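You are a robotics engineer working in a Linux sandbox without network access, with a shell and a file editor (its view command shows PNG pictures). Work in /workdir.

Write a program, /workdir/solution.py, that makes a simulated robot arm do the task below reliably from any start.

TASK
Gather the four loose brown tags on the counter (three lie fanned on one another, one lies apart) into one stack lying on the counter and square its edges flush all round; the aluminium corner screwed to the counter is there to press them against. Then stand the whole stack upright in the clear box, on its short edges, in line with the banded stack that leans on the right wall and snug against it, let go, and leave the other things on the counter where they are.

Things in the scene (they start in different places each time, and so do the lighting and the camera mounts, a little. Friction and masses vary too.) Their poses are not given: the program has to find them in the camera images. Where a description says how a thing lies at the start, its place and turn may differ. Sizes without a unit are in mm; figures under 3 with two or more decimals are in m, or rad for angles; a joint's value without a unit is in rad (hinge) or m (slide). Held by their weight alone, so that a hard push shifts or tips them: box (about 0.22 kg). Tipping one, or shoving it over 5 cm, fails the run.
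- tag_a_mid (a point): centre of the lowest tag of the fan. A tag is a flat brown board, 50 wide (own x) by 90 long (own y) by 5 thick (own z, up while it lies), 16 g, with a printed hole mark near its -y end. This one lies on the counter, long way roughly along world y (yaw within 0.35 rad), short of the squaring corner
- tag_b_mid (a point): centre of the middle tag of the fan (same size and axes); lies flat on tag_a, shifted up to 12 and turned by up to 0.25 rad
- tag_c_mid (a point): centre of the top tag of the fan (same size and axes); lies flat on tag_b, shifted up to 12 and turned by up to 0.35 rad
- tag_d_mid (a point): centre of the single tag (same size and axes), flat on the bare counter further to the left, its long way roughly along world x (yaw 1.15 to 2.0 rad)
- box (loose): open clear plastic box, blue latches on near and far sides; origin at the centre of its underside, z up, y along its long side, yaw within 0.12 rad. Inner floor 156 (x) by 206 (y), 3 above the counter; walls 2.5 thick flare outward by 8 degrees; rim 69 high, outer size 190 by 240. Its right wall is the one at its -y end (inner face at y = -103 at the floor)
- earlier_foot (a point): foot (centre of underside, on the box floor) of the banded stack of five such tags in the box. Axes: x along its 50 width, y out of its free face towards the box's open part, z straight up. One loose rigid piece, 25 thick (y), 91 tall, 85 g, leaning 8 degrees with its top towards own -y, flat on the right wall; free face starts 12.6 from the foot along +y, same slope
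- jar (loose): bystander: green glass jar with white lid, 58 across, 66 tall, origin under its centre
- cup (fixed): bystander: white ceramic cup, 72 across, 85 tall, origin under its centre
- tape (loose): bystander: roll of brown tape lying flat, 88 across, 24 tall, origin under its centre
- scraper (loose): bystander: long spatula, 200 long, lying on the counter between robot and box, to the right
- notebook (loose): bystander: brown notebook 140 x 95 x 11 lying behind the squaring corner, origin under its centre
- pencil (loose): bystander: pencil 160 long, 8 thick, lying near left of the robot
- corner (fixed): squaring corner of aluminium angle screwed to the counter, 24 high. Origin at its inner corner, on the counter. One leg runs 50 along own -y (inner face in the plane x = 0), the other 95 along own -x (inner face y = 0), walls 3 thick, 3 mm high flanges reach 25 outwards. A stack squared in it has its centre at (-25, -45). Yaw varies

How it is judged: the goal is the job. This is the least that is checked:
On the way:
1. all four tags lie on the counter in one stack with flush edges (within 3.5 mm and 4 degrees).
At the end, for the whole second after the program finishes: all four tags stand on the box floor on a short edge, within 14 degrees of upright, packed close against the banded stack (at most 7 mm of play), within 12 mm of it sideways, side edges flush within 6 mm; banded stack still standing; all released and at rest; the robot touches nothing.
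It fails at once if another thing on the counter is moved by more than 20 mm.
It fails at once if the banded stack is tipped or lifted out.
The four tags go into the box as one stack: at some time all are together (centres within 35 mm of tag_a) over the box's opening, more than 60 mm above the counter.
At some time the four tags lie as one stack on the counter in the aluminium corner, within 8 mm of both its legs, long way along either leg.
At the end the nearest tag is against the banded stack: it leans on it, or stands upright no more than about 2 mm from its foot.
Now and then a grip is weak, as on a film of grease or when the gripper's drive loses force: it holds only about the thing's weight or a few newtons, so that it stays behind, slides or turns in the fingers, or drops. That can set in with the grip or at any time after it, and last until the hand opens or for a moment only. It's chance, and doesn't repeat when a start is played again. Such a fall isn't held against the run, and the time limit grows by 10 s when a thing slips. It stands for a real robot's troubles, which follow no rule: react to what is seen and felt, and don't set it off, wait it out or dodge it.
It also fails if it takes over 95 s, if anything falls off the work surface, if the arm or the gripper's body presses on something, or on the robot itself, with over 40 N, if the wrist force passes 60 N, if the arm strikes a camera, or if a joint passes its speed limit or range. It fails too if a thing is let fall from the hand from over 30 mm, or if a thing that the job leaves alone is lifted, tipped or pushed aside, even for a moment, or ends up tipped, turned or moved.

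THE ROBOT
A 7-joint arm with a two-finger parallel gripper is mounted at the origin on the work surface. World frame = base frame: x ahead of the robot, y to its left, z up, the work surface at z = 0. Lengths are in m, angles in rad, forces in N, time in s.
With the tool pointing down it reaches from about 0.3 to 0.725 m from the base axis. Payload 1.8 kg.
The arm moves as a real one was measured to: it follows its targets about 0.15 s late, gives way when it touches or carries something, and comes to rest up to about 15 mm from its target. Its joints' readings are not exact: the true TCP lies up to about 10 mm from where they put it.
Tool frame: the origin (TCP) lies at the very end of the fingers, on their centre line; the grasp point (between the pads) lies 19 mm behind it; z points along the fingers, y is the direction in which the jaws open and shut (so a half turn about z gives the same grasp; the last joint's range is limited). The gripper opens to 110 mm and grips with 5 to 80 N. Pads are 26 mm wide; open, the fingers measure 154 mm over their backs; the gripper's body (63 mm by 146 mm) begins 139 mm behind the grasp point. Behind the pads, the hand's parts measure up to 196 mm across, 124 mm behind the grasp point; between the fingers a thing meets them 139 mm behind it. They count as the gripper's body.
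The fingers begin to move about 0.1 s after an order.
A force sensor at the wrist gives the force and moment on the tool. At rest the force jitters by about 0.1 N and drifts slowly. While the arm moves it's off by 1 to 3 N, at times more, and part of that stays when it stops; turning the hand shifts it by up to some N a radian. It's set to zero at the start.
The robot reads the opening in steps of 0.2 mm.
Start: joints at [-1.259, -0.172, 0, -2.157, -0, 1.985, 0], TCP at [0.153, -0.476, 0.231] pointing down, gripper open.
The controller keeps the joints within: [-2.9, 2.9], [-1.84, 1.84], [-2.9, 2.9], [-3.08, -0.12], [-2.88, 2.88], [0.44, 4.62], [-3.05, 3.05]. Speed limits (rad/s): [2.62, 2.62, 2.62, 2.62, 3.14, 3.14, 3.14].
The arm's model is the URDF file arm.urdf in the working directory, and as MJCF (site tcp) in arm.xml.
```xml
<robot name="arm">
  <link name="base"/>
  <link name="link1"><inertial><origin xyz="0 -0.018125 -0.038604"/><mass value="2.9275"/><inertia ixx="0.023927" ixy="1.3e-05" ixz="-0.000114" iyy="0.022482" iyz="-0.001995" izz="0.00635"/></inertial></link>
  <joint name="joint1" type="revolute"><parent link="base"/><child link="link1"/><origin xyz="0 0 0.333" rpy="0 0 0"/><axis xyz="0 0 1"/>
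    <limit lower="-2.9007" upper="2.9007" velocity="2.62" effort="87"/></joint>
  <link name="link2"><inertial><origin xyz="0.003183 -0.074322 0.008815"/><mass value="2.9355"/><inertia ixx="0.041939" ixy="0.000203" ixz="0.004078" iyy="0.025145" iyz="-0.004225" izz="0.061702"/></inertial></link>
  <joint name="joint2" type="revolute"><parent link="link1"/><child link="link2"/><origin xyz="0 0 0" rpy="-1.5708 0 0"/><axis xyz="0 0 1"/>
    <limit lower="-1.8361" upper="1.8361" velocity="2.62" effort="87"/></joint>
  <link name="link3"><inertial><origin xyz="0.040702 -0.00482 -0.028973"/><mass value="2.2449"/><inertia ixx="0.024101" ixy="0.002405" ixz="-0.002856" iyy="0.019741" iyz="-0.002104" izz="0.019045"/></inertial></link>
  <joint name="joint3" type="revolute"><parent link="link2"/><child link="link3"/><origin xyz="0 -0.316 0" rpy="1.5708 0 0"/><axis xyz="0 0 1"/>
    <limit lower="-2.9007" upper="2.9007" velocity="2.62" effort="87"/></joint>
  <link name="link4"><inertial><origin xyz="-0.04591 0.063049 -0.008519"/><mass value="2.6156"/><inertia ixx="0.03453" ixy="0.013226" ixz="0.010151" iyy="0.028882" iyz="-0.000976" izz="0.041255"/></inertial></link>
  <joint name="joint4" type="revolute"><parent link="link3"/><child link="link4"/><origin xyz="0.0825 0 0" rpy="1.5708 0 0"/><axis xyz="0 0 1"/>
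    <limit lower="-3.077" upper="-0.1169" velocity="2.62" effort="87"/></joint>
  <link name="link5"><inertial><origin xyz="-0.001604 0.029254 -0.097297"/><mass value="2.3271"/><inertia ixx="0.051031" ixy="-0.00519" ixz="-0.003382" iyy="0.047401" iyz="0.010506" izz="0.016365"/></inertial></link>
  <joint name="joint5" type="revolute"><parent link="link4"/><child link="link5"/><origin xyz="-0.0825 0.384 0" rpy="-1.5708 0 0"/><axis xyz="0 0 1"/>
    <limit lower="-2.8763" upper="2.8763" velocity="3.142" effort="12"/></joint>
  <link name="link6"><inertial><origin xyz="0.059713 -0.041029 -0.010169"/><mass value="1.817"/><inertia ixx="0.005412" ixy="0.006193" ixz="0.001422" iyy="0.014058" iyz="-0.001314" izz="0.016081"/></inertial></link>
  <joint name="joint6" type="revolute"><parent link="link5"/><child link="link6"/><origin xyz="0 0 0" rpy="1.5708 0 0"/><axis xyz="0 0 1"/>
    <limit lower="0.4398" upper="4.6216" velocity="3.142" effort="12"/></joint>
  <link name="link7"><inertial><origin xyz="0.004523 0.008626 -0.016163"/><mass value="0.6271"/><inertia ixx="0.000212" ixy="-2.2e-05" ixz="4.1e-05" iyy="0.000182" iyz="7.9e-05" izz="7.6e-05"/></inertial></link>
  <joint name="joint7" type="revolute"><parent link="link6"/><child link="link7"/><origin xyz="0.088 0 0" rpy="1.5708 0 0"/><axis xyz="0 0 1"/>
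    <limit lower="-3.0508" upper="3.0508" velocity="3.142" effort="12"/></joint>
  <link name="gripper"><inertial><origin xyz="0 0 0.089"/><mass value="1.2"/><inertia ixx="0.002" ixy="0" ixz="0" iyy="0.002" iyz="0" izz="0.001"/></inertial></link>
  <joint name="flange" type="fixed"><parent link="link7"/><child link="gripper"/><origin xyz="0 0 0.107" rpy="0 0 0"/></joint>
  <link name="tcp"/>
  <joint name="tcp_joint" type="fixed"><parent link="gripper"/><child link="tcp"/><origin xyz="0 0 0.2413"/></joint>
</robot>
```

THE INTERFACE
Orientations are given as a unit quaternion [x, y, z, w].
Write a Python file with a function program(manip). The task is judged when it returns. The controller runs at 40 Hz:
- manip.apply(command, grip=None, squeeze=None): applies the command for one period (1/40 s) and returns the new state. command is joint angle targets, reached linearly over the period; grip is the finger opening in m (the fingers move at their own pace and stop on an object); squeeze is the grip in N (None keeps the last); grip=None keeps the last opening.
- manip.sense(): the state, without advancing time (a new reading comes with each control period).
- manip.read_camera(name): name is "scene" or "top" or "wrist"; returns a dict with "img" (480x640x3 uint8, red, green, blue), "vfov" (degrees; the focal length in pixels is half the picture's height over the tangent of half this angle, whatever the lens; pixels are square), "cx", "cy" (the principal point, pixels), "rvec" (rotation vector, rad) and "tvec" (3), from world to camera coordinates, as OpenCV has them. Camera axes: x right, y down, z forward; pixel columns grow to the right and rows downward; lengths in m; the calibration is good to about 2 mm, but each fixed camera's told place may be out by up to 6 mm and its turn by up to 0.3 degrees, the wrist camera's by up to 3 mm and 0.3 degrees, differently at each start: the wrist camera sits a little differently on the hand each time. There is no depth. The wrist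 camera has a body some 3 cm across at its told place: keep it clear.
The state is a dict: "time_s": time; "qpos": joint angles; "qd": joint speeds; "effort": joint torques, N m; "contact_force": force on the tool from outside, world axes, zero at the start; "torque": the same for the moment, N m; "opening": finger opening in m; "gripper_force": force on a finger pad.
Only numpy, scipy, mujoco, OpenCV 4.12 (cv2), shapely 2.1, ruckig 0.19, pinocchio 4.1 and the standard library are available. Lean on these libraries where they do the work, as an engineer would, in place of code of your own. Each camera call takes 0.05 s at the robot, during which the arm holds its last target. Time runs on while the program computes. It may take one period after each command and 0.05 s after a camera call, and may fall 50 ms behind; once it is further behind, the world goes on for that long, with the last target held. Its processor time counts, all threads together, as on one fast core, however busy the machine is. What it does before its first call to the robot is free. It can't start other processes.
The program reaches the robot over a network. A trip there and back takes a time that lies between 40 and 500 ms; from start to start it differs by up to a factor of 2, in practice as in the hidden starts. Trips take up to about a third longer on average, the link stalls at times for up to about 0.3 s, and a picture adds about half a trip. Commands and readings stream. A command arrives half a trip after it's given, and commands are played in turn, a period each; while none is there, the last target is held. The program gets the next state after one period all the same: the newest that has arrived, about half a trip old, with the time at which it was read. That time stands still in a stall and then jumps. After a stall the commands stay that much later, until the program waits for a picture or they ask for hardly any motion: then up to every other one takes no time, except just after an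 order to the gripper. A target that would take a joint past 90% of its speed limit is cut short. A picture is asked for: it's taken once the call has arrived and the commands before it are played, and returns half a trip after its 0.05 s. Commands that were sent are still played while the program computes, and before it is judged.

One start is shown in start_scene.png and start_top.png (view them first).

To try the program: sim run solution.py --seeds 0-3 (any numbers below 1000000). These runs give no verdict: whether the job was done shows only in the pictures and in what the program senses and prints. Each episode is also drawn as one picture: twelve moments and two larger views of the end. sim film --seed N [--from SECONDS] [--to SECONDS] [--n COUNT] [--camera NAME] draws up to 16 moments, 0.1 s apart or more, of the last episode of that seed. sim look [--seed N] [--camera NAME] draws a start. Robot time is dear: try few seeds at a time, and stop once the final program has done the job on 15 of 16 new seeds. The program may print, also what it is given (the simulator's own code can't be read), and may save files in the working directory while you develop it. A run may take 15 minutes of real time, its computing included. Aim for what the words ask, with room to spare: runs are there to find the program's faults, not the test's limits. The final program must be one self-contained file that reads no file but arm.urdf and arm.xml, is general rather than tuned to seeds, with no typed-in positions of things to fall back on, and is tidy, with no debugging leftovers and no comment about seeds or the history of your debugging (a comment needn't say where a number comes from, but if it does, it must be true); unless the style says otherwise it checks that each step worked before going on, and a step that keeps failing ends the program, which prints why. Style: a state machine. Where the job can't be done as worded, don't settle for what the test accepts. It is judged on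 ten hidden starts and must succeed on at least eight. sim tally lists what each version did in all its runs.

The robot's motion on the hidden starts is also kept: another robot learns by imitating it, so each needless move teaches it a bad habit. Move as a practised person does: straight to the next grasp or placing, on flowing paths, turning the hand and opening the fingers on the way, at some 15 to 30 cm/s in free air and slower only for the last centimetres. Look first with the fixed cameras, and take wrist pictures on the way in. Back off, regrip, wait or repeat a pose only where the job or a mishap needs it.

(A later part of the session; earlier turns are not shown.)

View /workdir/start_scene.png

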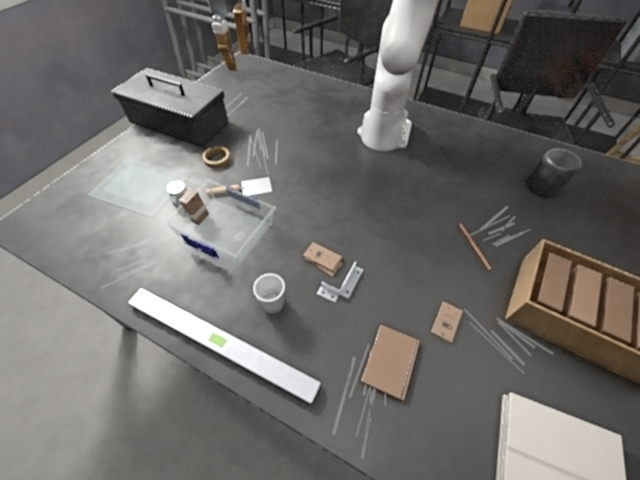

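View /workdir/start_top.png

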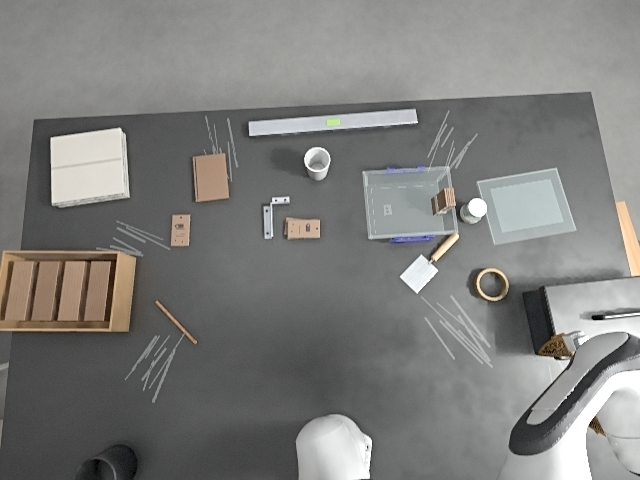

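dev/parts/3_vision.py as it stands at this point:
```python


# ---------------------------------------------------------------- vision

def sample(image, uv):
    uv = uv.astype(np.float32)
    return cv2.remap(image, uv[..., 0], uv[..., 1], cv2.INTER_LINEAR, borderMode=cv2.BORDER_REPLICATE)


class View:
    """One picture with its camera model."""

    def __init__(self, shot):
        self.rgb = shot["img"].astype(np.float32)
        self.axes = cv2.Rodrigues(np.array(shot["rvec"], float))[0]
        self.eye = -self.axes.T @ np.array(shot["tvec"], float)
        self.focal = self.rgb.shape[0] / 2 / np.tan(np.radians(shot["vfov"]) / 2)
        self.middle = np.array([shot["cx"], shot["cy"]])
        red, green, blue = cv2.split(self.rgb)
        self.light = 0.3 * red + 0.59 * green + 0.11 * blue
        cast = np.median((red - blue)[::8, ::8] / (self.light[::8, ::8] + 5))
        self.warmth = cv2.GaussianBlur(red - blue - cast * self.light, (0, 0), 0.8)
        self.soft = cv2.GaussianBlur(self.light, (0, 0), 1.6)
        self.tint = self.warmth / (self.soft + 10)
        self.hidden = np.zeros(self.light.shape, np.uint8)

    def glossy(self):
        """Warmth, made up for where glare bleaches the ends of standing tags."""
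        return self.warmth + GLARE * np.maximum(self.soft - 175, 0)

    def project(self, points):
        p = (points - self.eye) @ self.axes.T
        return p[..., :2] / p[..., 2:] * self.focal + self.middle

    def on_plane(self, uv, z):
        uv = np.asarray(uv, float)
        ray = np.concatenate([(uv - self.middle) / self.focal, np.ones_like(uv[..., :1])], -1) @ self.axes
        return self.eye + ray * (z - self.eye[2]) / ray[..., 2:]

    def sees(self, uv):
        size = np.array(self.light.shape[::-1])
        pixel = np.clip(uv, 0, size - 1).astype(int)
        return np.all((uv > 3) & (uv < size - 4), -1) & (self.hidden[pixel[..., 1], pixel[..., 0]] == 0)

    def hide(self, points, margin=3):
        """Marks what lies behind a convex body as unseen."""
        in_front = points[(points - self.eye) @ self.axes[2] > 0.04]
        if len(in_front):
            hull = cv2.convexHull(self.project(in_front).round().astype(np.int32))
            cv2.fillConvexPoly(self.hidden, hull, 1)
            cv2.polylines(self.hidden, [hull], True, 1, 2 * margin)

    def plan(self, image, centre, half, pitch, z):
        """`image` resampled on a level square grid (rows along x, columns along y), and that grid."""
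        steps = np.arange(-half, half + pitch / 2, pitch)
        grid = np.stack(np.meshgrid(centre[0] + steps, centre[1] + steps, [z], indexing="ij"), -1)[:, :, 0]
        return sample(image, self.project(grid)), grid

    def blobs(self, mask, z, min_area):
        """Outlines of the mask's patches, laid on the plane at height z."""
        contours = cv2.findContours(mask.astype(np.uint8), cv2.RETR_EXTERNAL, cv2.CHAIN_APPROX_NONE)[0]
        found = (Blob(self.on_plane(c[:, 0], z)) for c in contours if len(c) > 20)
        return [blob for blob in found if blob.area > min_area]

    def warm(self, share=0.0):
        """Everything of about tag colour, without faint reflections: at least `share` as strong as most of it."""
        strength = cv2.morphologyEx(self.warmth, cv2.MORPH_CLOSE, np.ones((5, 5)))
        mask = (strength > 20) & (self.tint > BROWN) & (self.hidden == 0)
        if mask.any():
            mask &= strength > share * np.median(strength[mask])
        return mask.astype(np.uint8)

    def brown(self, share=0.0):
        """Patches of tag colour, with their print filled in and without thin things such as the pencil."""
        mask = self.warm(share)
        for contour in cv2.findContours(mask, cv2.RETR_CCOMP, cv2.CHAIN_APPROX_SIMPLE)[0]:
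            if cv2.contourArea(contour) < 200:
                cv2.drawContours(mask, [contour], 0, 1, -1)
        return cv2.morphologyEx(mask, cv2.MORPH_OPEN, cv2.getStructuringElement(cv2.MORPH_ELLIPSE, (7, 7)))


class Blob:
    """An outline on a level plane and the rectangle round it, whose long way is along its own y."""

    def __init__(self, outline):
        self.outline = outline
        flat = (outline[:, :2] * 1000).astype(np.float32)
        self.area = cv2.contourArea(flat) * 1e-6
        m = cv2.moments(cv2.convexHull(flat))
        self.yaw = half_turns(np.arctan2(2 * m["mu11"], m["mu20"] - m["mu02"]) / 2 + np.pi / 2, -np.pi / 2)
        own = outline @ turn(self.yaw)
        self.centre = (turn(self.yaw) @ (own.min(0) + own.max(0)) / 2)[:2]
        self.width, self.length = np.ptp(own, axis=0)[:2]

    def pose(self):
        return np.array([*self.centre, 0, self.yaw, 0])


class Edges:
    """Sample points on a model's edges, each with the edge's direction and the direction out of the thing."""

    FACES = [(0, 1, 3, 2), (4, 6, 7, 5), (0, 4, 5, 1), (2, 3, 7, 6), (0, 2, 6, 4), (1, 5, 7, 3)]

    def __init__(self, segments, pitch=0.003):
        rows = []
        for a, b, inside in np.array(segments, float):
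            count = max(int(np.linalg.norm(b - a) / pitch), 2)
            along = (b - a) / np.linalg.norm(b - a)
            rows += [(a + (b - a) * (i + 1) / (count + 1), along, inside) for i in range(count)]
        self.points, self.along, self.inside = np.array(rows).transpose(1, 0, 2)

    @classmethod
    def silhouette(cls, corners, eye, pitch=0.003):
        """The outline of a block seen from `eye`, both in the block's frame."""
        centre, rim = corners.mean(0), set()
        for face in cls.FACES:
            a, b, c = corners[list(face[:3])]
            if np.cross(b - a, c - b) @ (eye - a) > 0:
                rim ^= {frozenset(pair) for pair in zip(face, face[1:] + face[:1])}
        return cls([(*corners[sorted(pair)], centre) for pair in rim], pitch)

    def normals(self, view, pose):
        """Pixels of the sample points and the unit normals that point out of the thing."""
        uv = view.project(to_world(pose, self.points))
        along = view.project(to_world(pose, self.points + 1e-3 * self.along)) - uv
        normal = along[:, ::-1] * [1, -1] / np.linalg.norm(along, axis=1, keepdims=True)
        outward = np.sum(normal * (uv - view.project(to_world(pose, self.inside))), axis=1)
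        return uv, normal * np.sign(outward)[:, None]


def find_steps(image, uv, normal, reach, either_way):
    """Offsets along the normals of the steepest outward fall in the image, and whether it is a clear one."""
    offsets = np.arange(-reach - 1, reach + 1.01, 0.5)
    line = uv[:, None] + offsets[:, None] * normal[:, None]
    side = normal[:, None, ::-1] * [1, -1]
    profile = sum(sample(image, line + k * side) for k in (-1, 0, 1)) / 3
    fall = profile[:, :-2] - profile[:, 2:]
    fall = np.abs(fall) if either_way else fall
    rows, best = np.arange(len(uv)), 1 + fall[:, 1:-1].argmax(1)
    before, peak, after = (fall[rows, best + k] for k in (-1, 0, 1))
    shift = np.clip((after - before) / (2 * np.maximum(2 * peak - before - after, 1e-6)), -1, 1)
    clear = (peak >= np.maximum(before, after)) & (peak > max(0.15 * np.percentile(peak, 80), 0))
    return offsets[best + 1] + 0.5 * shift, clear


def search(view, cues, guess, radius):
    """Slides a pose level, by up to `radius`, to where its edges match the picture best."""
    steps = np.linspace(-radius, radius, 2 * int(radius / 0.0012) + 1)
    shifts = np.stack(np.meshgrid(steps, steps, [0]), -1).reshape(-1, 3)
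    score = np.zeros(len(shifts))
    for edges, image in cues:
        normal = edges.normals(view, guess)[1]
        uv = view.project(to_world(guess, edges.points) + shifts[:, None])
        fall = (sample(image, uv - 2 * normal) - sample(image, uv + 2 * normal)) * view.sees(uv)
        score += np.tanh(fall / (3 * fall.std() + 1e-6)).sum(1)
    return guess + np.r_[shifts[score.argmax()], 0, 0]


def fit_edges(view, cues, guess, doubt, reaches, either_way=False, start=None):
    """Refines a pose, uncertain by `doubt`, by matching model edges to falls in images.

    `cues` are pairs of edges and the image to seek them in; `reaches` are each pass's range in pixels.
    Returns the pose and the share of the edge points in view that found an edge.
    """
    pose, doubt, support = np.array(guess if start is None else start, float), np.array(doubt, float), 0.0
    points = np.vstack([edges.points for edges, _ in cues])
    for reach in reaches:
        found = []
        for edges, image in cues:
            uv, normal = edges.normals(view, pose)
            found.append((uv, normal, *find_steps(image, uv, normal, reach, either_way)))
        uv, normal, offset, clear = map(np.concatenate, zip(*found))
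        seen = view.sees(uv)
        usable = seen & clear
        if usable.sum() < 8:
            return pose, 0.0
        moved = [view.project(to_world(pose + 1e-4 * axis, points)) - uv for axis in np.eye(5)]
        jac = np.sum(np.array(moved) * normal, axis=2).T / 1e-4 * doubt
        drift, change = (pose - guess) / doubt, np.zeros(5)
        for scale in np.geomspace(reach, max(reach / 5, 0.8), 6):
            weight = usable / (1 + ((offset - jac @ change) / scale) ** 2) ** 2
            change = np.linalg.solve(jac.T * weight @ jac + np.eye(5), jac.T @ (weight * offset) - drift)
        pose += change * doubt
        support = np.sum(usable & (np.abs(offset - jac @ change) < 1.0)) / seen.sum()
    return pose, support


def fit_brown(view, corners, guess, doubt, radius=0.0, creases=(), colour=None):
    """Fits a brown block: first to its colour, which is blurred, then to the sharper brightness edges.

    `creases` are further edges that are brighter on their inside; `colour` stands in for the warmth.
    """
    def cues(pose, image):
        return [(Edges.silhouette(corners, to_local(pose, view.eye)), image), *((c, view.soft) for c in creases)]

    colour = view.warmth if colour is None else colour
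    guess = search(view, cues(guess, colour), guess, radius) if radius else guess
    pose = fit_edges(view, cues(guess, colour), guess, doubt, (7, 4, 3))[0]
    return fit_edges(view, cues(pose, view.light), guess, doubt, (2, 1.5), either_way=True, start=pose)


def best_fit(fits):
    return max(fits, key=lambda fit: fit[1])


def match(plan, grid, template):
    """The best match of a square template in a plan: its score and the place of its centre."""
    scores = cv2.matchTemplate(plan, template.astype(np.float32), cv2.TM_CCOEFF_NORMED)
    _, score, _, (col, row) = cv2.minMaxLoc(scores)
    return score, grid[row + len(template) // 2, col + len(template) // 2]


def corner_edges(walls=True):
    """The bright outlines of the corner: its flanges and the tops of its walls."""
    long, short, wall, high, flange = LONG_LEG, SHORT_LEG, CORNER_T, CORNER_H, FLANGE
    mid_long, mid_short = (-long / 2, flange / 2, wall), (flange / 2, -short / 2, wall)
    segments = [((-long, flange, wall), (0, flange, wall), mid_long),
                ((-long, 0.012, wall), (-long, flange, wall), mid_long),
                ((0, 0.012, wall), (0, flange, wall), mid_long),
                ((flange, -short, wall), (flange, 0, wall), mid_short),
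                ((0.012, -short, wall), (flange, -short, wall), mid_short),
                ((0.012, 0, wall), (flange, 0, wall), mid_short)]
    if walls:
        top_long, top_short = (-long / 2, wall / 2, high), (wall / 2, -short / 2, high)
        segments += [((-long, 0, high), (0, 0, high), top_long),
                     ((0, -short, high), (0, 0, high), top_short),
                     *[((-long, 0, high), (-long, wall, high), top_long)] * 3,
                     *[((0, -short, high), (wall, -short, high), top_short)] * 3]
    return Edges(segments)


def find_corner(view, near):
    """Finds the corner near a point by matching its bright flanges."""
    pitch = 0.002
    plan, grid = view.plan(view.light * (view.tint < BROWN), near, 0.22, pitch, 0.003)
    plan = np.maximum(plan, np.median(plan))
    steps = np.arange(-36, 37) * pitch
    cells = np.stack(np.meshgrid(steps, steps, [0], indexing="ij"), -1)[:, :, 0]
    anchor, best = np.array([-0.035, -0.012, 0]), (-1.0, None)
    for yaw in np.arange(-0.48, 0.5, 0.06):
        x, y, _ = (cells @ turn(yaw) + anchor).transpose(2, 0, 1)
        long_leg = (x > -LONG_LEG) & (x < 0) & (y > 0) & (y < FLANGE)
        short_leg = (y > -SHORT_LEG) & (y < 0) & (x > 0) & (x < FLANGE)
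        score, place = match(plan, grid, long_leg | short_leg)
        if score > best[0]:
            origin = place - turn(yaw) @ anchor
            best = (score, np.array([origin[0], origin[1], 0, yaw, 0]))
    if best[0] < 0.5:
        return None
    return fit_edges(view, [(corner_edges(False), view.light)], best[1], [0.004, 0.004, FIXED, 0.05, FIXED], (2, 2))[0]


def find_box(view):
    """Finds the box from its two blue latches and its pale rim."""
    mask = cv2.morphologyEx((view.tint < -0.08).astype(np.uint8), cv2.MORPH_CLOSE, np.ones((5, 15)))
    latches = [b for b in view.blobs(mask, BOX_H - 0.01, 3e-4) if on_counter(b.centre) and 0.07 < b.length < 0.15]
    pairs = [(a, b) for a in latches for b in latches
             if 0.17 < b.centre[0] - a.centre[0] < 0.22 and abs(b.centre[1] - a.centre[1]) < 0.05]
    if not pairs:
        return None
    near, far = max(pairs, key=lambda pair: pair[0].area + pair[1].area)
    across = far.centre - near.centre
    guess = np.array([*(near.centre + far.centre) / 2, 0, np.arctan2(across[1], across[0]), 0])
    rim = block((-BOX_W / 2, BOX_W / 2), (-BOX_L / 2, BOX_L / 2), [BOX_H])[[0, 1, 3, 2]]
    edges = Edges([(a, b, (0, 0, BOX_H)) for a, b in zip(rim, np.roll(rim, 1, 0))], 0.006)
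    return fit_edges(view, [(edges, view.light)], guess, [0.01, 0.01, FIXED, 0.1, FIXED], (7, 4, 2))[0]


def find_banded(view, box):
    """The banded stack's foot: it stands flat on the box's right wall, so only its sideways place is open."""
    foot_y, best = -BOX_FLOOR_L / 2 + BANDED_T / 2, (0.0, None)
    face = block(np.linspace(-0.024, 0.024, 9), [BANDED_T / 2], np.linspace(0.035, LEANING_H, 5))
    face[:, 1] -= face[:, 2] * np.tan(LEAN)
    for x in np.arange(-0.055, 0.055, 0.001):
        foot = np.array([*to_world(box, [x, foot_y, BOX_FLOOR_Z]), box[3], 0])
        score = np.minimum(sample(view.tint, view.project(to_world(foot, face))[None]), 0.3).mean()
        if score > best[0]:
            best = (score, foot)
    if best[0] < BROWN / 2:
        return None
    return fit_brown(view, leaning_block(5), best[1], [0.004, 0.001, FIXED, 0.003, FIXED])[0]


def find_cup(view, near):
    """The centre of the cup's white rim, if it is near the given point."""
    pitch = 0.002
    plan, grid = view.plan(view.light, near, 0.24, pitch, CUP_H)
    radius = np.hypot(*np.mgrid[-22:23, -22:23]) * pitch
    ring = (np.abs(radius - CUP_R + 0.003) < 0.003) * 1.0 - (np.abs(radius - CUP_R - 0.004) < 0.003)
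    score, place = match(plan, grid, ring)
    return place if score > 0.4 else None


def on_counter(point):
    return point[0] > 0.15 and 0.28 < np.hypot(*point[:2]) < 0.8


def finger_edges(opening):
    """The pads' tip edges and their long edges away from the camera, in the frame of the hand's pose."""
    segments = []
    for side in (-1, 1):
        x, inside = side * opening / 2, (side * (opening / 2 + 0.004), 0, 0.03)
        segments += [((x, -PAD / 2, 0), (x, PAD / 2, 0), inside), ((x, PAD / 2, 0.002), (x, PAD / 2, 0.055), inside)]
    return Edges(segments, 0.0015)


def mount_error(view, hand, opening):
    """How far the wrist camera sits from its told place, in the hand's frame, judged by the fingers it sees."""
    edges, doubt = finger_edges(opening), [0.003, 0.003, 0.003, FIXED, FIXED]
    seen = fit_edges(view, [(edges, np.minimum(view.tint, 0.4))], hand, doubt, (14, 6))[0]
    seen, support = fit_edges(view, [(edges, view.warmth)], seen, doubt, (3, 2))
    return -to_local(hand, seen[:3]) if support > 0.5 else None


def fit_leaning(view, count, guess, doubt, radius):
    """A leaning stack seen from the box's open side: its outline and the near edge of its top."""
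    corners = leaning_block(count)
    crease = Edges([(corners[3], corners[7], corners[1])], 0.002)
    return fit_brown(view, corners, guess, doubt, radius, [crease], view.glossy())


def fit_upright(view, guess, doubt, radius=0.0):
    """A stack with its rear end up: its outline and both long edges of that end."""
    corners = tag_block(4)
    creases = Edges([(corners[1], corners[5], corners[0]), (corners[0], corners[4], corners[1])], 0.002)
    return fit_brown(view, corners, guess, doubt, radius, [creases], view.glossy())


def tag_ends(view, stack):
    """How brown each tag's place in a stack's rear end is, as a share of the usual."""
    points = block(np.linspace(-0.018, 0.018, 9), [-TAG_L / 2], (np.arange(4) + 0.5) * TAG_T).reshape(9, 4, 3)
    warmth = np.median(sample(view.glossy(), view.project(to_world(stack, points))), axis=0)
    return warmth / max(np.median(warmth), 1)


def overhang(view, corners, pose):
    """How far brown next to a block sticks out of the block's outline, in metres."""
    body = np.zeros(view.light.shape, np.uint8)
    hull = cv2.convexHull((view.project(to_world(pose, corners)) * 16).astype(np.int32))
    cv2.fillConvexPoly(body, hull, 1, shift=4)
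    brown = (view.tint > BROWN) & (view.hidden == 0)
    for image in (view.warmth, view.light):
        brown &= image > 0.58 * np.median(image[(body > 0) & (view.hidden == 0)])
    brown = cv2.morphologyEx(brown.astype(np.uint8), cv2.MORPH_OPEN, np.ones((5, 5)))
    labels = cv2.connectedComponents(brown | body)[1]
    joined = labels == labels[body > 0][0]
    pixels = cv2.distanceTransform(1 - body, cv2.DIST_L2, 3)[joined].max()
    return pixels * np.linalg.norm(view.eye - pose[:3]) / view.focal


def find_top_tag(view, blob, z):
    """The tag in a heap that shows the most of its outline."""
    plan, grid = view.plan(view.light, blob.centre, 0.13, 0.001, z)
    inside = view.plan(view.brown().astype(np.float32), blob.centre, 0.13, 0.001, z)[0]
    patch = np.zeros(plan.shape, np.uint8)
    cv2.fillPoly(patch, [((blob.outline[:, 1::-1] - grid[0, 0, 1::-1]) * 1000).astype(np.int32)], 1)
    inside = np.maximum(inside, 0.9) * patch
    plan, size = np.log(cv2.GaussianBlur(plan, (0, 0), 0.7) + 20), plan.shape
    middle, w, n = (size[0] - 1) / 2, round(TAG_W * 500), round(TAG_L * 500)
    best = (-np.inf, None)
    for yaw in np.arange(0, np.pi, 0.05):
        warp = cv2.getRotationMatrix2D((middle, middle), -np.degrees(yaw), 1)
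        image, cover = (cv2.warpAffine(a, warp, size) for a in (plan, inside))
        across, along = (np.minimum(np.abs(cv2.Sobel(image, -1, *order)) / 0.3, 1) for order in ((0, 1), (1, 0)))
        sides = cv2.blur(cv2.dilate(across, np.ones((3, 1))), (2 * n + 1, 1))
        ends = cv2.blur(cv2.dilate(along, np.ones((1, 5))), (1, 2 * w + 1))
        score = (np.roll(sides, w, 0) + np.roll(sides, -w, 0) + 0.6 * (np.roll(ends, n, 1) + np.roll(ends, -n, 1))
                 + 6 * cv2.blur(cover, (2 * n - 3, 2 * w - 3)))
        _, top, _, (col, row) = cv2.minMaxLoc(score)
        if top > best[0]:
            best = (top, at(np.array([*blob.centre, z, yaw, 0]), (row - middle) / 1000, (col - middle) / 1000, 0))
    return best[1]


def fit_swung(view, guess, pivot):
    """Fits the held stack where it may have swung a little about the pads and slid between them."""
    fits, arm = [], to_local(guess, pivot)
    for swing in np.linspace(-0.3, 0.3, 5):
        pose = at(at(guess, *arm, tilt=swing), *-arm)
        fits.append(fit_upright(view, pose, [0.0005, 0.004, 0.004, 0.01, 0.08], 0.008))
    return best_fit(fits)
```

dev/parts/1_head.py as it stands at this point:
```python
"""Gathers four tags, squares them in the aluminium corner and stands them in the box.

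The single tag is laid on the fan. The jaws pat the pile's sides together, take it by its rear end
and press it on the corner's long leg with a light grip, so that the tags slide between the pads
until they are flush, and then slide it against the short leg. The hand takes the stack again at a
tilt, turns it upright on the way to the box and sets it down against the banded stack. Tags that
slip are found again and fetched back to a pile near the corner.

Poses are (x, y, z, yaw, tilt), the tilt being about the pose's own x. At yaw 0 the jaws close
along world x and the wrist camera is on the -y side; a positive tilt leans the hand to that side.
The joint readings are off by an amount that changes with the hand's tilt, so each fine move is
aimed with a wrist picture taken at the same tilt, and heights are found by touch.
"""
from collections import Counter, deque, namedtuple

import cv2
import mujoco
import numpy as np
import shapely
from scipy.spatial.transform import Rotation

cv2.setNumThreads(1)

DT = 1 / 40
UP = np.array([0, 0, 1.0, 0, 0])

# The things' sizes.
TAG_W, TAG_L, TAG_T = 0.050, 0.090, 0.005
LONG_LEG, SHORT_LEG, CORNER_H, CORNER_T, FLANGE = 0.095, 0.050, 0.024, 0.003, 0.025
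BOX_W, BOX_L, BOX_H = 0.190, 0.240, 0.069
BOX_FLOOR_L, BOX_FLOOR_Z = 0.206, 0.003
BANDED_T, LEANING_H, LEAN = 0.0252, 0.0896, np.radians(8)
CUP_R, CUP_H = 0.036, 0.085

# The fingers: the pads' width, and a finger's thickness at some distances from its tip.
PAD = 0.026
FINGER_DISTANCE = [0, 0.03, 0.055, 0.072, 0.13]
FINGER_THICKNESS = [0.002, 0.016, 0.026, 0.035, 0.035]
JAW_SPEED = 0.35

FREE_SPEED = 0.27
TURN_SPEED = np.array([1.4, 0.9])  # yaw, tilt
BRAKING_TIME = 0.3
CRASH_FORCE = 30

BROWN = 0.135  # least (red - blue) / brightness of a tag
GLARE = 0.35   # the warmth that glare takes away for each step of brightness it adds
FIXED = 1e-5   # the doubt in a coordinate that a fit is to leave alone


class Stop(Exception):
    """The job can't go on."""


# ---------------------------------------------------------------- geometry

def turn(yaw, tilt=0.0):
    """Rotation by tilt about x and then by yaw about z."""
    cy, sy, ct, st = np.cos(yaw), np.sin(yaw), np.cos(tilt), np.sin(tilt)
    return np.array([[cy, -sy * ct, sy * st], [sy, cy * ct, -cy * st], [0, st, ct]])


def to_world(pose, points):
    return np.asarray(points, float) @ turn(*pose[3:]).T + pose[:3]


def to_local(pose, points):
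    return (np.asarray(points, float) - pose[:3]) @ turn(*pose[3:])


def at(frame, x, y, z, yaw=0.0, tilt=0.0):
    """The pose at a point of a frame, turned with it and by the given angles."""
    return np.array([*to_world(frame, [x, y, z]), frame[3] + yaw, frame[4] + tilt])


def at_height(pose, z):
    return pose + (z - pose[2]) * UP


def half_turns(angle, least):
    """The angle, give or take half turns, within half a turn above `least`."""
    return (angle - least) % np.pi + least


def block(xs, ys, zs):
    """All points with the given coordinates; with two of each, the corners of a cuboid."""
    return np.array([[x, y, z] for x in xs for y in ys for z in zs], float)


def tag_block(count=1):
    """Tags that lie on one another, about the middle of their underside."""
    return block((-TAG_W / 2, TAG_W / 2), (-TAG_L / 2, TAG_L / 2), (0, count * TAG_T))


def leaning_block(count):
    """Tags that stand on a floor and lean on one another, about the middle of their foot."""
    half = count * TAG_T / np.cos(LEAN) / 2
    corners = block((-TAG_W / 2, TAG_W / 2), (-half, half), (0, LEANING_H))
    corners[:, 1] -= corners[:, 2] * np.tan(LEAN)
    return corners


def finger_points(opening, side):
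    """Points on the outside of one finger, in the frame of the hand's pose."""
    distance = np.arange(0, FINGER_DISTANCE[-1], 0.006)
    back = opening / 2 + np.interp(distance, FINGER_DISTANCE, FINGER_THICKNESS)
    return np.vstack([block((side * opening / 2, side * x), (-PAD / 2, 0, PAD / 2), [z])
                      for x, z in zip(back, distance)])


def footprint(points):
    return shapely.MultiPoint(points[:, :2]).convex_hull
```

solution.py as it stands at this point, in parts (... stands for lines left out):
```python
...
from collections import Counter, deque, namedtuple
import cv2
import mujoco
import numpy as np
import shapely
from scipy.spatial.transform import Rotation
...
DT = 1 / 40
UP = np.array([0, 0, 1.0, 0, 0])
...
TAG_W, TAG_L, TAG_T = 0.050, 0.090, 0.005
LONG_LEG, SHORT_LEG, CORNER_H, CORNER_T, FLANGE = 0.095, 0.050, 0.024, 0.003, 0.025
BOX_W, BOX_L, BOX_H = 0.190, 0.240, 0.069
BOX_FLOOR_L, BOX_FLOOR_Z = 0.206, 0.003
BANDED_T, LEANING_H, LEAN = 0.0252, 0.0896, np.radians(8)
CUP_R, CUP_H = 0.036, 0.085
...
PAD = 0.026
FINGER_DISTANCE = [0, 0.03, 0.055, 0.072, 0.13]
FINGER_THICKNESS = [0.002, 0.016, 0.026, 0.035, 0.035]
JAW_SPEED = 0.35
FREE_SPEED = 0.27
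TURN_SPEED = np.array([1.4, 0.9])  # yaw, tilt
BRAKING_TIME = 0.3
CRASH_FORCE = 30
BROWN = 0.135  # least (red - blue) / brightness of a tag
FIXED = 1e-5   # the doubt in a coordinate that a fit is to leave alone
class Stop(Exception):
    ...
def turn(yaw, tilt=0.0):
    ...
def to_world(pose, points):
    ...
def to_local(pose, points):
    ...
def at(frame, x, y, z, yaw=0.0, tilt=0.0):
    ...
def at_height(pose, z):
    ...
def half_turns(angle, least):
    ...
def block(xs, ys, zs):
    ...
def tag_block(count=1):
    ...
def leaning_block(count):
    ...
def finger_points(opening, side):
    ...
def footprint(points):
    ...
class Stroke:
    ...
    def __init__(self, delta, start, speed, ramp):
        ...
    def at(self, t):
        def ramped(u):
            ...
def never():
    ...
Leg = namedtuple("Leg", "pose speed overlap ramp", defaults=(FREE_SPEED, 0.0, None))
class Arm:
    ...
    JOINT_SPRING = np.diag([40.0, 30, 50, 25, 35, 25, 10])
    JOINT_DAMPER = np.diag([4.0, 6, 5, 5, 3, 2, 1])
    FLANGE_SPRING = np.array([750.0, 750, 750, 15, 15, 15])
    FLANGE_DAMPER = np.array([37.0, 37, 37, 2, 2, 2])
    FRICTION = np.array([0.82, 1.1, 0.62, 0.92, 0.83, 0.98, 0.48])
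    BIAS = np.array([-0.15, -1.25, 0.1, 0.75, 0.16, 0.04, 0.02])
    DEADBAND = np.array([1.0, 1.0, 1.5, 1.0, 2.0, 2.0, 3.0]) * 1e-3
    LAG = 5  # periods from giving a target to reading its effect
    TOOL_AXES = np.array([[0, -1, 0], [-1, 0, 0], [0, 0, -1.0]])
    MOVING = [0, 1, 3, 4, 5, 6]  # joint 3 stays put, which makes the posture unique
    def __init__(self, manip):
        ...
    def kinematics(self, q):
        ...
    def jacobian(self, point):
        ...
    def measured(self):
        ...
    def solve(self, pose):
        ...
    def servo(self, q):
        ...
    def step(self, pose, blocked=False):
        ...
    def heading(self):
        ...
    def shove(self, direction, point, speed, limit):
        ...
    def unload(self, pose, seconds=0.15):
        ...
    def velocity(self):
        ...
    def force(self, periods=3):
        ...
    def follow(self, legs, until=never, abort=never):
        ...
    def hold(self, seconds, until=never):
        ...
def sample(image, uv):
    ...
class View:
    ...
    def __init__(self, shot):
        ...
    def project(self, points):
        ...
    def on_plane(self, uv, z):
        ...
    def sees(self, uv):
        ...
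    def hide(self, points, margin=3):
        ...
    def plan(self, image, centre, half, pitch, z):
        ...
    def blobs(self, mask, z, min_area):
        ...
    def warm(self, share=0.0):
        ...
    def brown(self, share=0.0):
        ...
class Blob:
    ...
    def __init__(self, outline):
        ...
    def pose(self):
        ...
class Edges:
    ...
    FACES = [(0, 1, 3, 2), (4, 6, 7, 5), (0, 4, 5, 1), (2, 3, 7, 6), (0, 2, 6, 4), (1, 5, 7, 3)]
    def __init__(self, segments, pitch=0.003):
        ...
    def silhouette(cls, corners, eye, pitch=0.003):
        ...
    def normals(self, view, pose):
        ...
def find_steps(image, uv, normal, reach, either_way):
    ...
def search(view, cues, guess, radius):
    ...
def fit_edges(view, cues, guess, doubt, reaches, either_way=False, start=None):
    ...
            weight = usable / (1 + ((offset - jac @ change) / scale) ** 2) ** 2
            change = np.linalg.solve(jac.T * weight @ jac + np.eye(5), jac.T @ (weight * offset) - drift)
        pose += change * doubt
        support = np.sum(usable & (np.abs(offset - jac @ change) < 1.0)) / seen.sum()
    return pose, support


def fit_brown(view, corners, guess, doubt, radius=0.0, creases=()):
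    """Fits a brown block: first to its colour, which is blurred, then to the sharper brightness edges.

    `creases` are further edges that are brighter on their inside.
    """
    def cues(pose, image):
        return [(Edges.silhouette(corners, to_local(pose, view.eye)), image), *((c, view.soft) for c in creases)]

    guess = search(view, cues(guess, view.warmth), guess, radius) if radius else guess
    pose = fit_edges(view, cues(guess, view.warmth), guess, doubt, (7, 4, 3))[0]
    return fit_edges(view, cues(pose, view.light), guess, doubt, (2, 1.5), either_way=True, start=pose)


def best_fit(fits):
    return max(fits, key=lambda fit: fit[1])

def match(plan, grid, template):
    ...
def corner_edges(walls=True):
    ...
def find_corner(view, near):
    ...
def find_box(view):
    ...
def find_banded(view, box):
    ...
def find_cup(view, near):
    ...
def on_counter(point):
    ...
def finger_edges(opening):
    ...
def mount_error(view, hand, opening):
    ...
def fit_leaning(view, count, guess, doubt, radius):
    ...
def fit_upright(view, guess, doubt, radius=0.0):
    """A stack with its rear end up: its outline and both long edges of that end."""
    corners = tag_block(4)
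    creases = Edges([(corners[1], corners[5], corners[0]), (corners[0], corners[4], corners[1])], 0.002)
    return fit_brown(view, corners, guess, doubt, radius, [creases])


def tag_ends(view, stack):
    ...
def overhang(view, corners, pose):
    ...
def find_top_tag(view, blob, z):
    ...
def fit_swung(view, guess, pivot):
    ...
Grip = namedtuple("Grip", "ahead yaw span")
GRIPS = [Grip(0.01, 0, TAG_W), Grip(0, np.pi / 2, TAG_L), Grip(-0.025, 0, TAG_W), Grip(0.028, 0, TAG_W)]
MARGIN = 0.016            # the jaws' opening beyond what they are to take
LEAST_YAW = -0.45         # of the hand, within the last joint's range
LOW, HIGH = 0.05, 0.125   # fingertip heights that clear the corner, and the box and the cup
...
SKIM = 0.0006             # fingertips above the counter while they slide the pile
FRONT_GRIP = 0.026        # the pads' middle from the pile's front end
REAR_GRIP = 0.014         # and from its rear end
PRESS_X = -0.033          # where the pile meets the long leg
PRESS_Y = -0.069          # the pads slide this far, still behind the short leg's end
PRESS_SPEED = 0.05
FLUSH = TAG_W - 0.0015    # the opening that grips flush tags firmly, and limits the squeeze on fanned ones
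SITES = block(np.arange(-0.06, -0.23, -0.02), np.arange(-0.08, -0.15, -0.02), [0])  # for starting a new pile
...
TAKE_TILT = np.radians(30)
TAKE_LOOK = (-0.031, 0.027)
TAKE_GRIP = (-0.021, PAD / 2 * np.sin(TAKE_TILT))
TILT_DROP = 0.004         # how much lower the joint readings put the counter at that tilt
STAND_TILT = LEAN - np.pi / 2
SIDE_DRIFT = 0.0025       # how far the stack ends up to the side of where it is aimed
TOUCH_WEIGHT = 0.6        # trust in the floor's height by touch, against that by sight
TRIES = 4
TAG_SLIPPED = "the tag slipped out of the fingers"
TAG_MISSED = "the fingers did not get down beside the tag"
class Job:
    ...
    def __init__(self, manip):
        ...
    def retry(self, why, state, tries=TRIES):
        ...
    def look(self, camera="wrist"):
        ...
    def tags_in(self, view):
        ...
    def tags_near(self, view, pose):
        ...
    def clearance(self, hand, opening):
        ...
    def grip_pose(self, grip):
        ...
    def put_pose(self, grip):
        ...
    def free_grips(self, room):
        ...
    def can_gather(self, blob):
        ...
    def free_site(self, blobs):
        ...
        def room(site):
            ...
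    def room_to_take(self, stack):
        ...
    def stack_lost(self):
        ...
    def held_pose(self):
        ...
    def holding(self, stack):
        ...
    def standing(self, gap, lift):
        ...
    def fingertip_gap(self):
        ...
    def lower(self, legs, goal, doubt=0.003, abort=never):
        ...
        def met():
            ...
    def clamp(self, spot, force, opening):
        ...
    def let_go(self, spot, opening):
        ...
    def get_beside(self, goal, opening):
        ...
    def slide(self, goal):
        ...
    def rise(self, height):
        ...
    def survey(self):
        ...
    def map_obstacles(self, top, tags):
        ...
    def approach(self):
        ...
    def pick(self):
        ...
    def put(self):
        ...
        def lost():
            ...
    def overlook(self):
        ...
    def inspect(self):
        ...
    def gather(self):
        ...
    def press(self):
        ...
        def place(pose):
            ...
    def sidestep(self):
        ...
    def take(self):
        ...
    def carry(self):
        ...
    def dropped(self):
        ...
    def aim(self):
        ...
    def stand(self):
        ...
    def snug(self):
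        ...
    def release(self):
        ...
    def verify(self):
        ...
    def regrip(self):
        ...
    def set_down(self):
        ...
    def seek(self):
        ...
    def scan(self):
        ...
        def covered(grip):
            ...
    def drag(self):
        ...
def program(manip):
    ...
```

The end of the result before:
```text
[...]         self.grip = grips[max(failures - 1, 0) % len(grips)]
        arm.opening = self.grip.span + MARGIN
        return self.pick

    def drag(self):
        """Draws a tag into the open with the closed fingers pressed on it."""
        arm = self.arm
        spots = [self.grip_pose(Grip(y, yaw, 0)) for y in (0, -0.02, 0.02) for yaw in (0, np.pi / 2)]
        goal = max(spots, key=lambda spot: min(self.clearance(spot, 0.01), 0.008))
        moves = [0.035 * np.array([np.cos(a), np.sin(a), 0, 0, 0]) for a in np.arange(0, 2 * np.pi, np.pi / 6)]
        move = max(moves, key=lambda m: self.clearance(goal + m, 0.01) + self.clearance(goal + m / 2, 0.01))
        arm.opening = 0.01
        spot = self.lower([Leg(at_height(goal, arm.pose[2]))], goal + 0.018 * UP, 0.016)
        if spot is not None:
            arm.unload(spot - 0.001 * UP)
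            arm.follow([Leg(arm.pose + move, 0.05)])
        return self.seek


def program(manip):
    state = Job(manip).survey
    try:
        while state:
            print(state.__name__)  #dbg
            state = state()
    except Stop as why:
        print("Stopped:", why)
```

```bash
cd /workdir && sed -n 300,368p dev/parts/4_task.py; cat dev/t16.py; cat dev/ed.py; cat dev/replay.py
```

```text
            return arm.state["opening"] < grip.span - 0.009

        goal = self.put_pose(grip)
        spot = self.lower([self.rise(height), Leg(at_height(goal, height), overlap=0.55)], goal, doubt, lost)
        if lost():
            return self.retry(TAG_SLIPPED, self.seek)
        if spot is None:
            return self.retry("the tag did not come to rest on the pile", self.set_down)
        self.let_go(spot + 0.001 * UP, min(grip.span + 0.03, 0.104))
        if self.scattered:
            return self.seek
        return self.inspect if grip is GRIPS[0] else self.overlook

    def overlook(self):
        """Goes to where the wrist camera sees the pile and the corner."""
        hover = at(self.pile, 0, 0, 0.042)
        hover[3] = self.corner[3]
        legs = [self.rise(hover[2])]
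        if self.arm.pose[2] > LOW:
            legs.append(Leg(at_height(hover, legs[0].pose[2]), overlap=0.25))
        self.arm.opening = 0.1
        self.arm.follow(legs + [Leg(hover, 0.2, 0.3)])
        return self.inspect

    # ---- states: squaring

    def inspect(self):
        """Measures the corner and the pile, and tells whether that is a flush stack in the corner."""
        view = self.look()
        cues = [(corner_edges(), view.light)]
        guess = self.corner if self.outline else search(view, cues, self.corner, 0.01)
        corner, support = fit_edges(view, cues, guess, [0.003, 0.003, 0.0005, 0.03, FIXED], (5, 3, 2))
        print("   corner", corner - self.corner, support)  #dbg
        if support > 0.5:
            self.shift, self.corner = self.shift + corner - self.corner, corner
        elif not self.outline:
            return self.retry("the corner is not in view", self.overlook)
        outline, pressed, self.pressed = self.tags_near(view, self.pile), self.pressed, False
        if not outline or not self.can_gather(outline):
            return self.retry("the tags do not lie in one pile", self.seek)
        self.outline, self.pile = outline, at_height(outline.pose(), self.corner[2])
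        squared = at(self.corner, -TAG_W / 2, -TAG_L / 2, 0)
        print("   pile", to_local(self.corner, self.pile[:3]), self.pile[3] - self.corner[3], self.outline.width, self.outline.length)  #dbg
        if np.linalg.norm((self.pile - squared)[:2]) < 0.012:
            stack, support = fit_brown(view, tag_block(4), squared, [0.003, 0.003, 0.001, 0.03, FIXED], 0.006)
            gap = -to_local(squared, stack[:3])[:2].min()
            view.hide(to_world(self.corner, block((-LONG_LEG, 0), [0], (0, CORNER_H))), 1)  # it mirrors the stack
            print("   stack", -to_local(squared, stack[:3]), stack[3] - squared[3], support, overhang(view, tag_block(4), stack))  #dbg
            if support > 0.6 and gap < 0.0045 and overhang(view, tag_block(4), stack) < 0.002:
                self.pile = at_height(stack, self.corner[2])
                return self.take if self.room_to_take(self.pile) else self.sidestep
        if not pressed:
            return self.gather
        why = "the stack is not four flush tags in the corner"
        return self.retry(why, self.seek if self.mishaps[why] % 2 else self.gather)

    def gather(self):
        """Pats the pile's sides together at its front end, and closes the jaws round its rear end."""
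        arm = self.arm
        y = to_local(self.pile, self.outline.outline)[:, 1]
        front, rear = at(self.pile, 0, y.max() - FRONT_GRIP, 0), at(self.pile, 0, y.min() + REAR_GRIP, 0)
        wide = min(self.outline.width + 0.013, 0.11)
        room = self.clearance(front, wide) > 0.002
        print("   room", self.clearance(front, wide))  #dbg
        spot = self.get_beside(front if room else rear, wide)
        if spot is None:
            return self.retry("the fingers did not get down beside the pile", self.overlook)
        self.clamp(spot, 20, FLUSH)
        if not room:
import replay as G
from replay import *
rng=np.random.default_rng(0)
for sd in (202,11,32,102,25,12,14,15,6,4,7,16,17,19,13):
    j,f,pics,log=job(sd);last=len(pics)-1
    if sd==17 or sd==13: pass
    ia=max(i for i,p in enumerate(pics) if p['name']=='wrist' and abs(handpose(p['s']['qpos'])[0][4]+.91)<.08 and p['s']['opening']<.05)
    out=[]
    for gl in (0,.35):
        G.GLARE=gl;v=pic(j,ia);hand=j.arm.measured();h=np.array([0,*(-np.array([0,TAKE_GRIP[0]-.002,TAKE_GRIP[1]-.001])@turn(0,TAKE_TILT))[1:],0,-TAKE_TILT]);g=at(hand,*h)
        s,su=best_fit([fit_upright(v,g,[0.0005, 0.0015, 0.0015, 0.01, 0.02]),fit_swung(v,g,to_world(hand,[0,0,.008]))]);te=tag_ends(v,s).min()
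        v.hide(to_world(s,tag_block(4)),2);B=[fit_leaning(v,5,j.banded+np.r_[rng.normal(0,.002,3),0,0],[0.004, 0.004, 0.004, 0.03, FIXED], 0.02) for _ in range(4)]
        b=best_fit(B)[0];sg=to_world(b,[0,0,.09])-v.eye;perp=np.cross(sg,[1,0,0]);perp/=np.linalg.norm(perp)
        T=[]
        if sd!=13:
          for _ in range(8):
            v=pic(j,last);bb=b+np.r_[rng.normal(0,.0015,3),0,0]
            st,s2=fit_leaning(v,4,at(bb,0,(BANDED_T+.02)/2,0),[0.003, 0.003, 0.001, 0.03, 0.03],.004);v.hide(to_world(st,leaning_block(4)),2)
            b2=fit_leaning(v,5,at_height(bb,st[2]),[0.002, 0.002, FIXED, 0.01, FIXED], 0.003)[0]
            T.append((to_local(b2,to_world(st,leaning_block(4)[:2]))-leaning_block(5)[2:4])[1,1]*1e3)
        out.append('held %.2f ends %.2f banded %.2f spread %.1f top %s'%(su,te,min(x[1] for x in B),1e3*np.ptp([x[0][:3]@perp for x in B]),np.round([min(T or [0]),np.median(T or [0]),max(T or [0])],1)))
    print(sd,' | '.join(out))
def sub(p,pairs):
    p='/workdir/dev/parts/'+p
    s=open(p).read()
    for a,b in pairs:
        assert s.count(a)==1,(s.count(a),a)
        s=s.replace(a,b)
    open(p,'w').write(s)
def between(p,a,b,new):
    p='/workdir/dev/parts/'+p
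    s=open(p).read();i=s.index(a);k=s.index(b,i)
    open(p,'w').write(s[:i]+new+s[k:])
from util import *
import os,time
os.chdir('/workdir')
exec(parts())
class Fake:
    def __init__(s,pics): s.pics=pics;s.i=0;s.st=pics[1]['s']
    def sense(s): return s.st
    def read_camera(s,n):
        p=s.pics[s.i];s.i+=1;s.st=p['s'];assert p['name']==n,(p['name'],n);return p
def job(sd):
    log,pics=pickle.load(open('dev/data/r%s.pkl'%sd,'rb'))
    f=Fake(pics);j=Job(f);j.survey();j.arm.follow=lambda *a,**k:False
    j.approach();return j,f,pics,log
def pic(j,i):
    j.manip.i=i;return j.look(j.manip.pics[i]['name'])
def overlay(v,blobs=()):
    im=v.rgb.astype(np.uint8).copy();im[v.hidden>0]=im[v.hidden>0]//2+np.uint8([0,0,110])
    for b in blobs: draw(im,v.project(b.outline[::3]))
    return im
```

```bash
cd /workdir/dev && python - <<'P'
from ed import *
sub('3_vision.py',[
('''    def glossy(self):
        """Warmth, made up for where glare bleaches the ends of standing tags."""
        return self.warmth + GLARE * np.maximum(self.soft - 175, 0)

''',''),
('creases=(), colour=None):','creases=()):'),
('''brighter on their inside; `colour` stands in for the warmth.''','''brighter on their inside.'''),
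('''    colour = view.warmth if colour is None else colour
    guess = search(view, cues(guess, colour), guess, radius) if radius else guess
    pose = fit_edges(view, cues(guess, colour), guess, doubt, (7, 4, 3))[0]
''','''    guess = search(view, cues(guess, view.warmth), guess, radius) if radius else guess
    pose = fit_edges(view, cues(guess, view.warmth), guess, doubt, (7, 4, 3))[0]
'''),
('[crease], view.glossy())','[crease])'),
('[creases], view.glossy())','[creases])'),
('''    warmth = np.median(sample(view.glossy(), view.project(to_world(stack, points))), axis=0)
''','''    unbleached = view.warmth + GLARE * np.maximum(view.soft - GLARE_LEVEL, 0)
    warmth = np.median(sample(unbleached, view.project(to_world(stack, points))), axis=0)
''')])
sub('1_head.py',[('''BROWN = 0.135  # least (red - blue) / brightness of a tag
GLARE = 0.35   # the warmth that glare takes away for each step of brightness it adds
FIXED = 1e-5   # the doubt in a coordinate that a fit is to leave alone
''','''BROWN = 0.135      # least (red - blue) / brightness of a tag
GLARE_LEVEL = 175  # the brightness above which glare bleaches a tag
GLARE = 0.35       # the (red - blue) it takes away for each further step of brightness
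FIXED = 1e-5       # the doubt in a coordinate that a fit is to leave alone
''')])
P
cat > t17.py <<'P'
from replay import *
rng=np.random.default_rng(0)
for sd in (202,11,32,102,25,12,14,15,6,4,7,16,17,19):
    j,f,pics,log=job(sd);last=len(pics)-1
    ia=max(i for i,p in enumerate(pics) if p['name']=='wrist' and abs(handpose(p['s']['qpos'])[0][4]+.91)<.08 and p['s']['opening']<.05)
    v=pic(j,ia);hand=j.arm.measured();h=np.array([0,*(-np.array([0,TAKE_GRIP[0]-.002,TAKE_GRIP[1]-.001])@turn(0,TAKE_TILT))[1:],0,-TAKE_TILT]);g=at(hand,*h)
    s,su=best_fit([fit_upright(v,g,[0.0005, 0.0015, 0.0015, 0.01, 0.02]),fit_swung(v,g,to_world(hand,[0,0,.008]))])
    v.hide(to_world(s,tag_block(4)),2);b=fit_leaning(v,5,j.banded,[0.004, 0.004, 0.004, 0.03, FIXED], 0.02)[0]
    T=[]
    for _ in range(12):
        v=pic(j,last);bb=b+np.r_[rng.normal(0,.0025,3),0,0]
        st,s2=fit_leaning(v,4,at(bb,0,(BANDED_T+.02)/2,0),[0.003, 0.003, 0.001, 0.03, 0.03],.004);v.hide(to_world(st,leaning_block(4)),2)
        D=[0.002, 0.002, FIXED, 0.01, FIXED]
        a=fit_leaning(v,5,at_height(bb,st[2]),D, 0.003)
        g2=at_height(at(at_height(st,st[2])*[1,1,1,1,0],0,-(BANDED_T+.02)/2,0),st[2]); g2[3]=bb[3]
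        c=fit_leaning(v,5,g2,D,0.0)
        gap=lambda b2:(to_local(b2,to_world(st,leaning_block(4)[:2]))-leaning_block(5)[2:4])[1,1]*1e3
        T.append((gap(a[0]),a[1],gap(c[0]),c[1],gap(best_fit([a,c])[0]),s2))
    T=np.array(T);print(sd,' | '.join('%.2f..%.2f'%(T[:,k].min(),T[:,k].max()) for k in range(6)))
P
python t17.py
```

```text
   tag [ 0.0052  0.0005  0.0004  0.0168 -0.    ] 1.0 Grip(ahead=0.01, yaw=0, span=0.05)
202 0.04..1.57 | 0.65..0.97 | -3.87..-3.49 | 0.74..0.83 | -3.68..0.26 | 0.85..0.95
   tag [ 0.0165 -0.0007  0.001   0.0201 -0.    ] 0.9770114942528736 Grip(ahead=0, yaw=1.5707963267948966, span=0.09)
11 -6.78..6.59 | 0.00..0.91 | -7.23..-0.28 | 0.76..0.97 | -7.23..-0.28 | 0.67..0.90
   tag [ 0.0097 -0.0133  0.0022  0.0042 -0.    ] 1.0 Grip(ahead=0.01, yaw=0, span=0.05)
32 -0.92..1.14 | 0.63..0.74 | -1.11..0.24 | 0.59..0.82 | -0.95..1.14 | 0.79..0.85
   tag [ 0.0036 -0.0076  0.0016  0.015  -0.    ] 1.0 Grip(ahead=0.01, yaw=0, span=0.05)
102 -0.55..0.15 | 0.82..0.94 | -0.59..0.13 | 0.85..0.94 | -0.55..0.13 | 0.91..0.95
   tag [ 0.0164 -0.0003  0.0027  0.0053 -0.    ] 1.0 Grip(ahead=0.01, yaw=0, span=0.05)
25 -0.76..0.64 | 0.37..0.92 | -0.75..0.62 | 0.68..0.89 | -0.75..0.64 | 0.69..0.95
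   tag [ 0.007  -0.0057  0.0018  0.0119 -0.    ] 1.0 Grip(ahead=0.01, yaw=0, span=0.05)
12 -0.48..6.45 | 0.47..0.78 | -0.50..0.31 | 0.72..0.81 | -0.50..0.31 | 0.84..0.89
   tag [ 0.0108 -0.0055  0.001   0.0184 -0.    ] 1.0 Grip(ahead=0.01, yaw=0, span=0.05)
14 -10.11..1.63 | 0.50..0.88 | -0.60..0.52 | 0.74..0.85 | -0.57..0.52 | 0.90..0.95
   tag [ 0.0086 -0.0041  0.0005  0.0101 -0.    ] 1.0 Grip(ahead=0.01, yaw=0, span=0.05)
15 -0.74..1.54 | 0.56..0.86 | -0.78..0.58 | 0.55..0.84 | -0.74..1.54 | 0.72..0.92
   tag [ 0.012  -0.0005  0.0025  0.0128 -0.    ] 1.0 Grip(ahead=0.01, yaw=0, span=0.05)
6 0.17..1.64 | 0.61..0.81 | 0.09..0.58 | 0.78..0.84 | 0.09..0.62 | 0.95..0.97
   tag [ 0.0103 -0.0006  0.0009  0.0212 -0.    ] 1.0 Grip(ahead=0.01, yaw=0, span=0.05)
4 -0.43..6.44 | 0.44..0.88 | -0.56..0.13 | 0.81..0.92 | -0.48..0.13 | 0.87..0.98
   tag [ 0.0119  0.002   0.002   0.0232 -0.    ] 1.0 Grip(ahead=0, yaw=1.5707963267948966, span=0.09)
7 -0.13..1.34 | 0.63..0.79 | -0.17..0.26 | 0.62..0.85 | -0.17..1.34 | 0.95..0.97
   tag [ 0.0105  0.003   0.0014  0.0148 -0.    ] 1.0 Grip(ahead=0.01, yaw=0, span=0.05)
16 0.20..1.91 | 0.61..0.81 | -0.09..1.81 | 0.61..0.88 | -0.09..1.81 | 0.81..0.99
   tag [ 0.0148 -0.0075  0.0021  0.0109 -0.    ] 1.0 Grip(ahead=0.01, yaw=0, span=0.05)
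17 -0.28..6.98 | 0.60..0.82 | -4.79..0.61 | 0.74..0.85 | -4.79..0.61 | 0.84..0.97
   tag [ 0.0063 -0.0069  0.0001  0.0037 -0.    ] 0.9895833333333334 Grip(ahead=0.01, yaw=0, span=0.05)
19 -8.21..0.88 | 0.34..0.82 | -0.93..0.75 | 0.19..0.85 | -8.21..0.88 | 0.54..0.94
```

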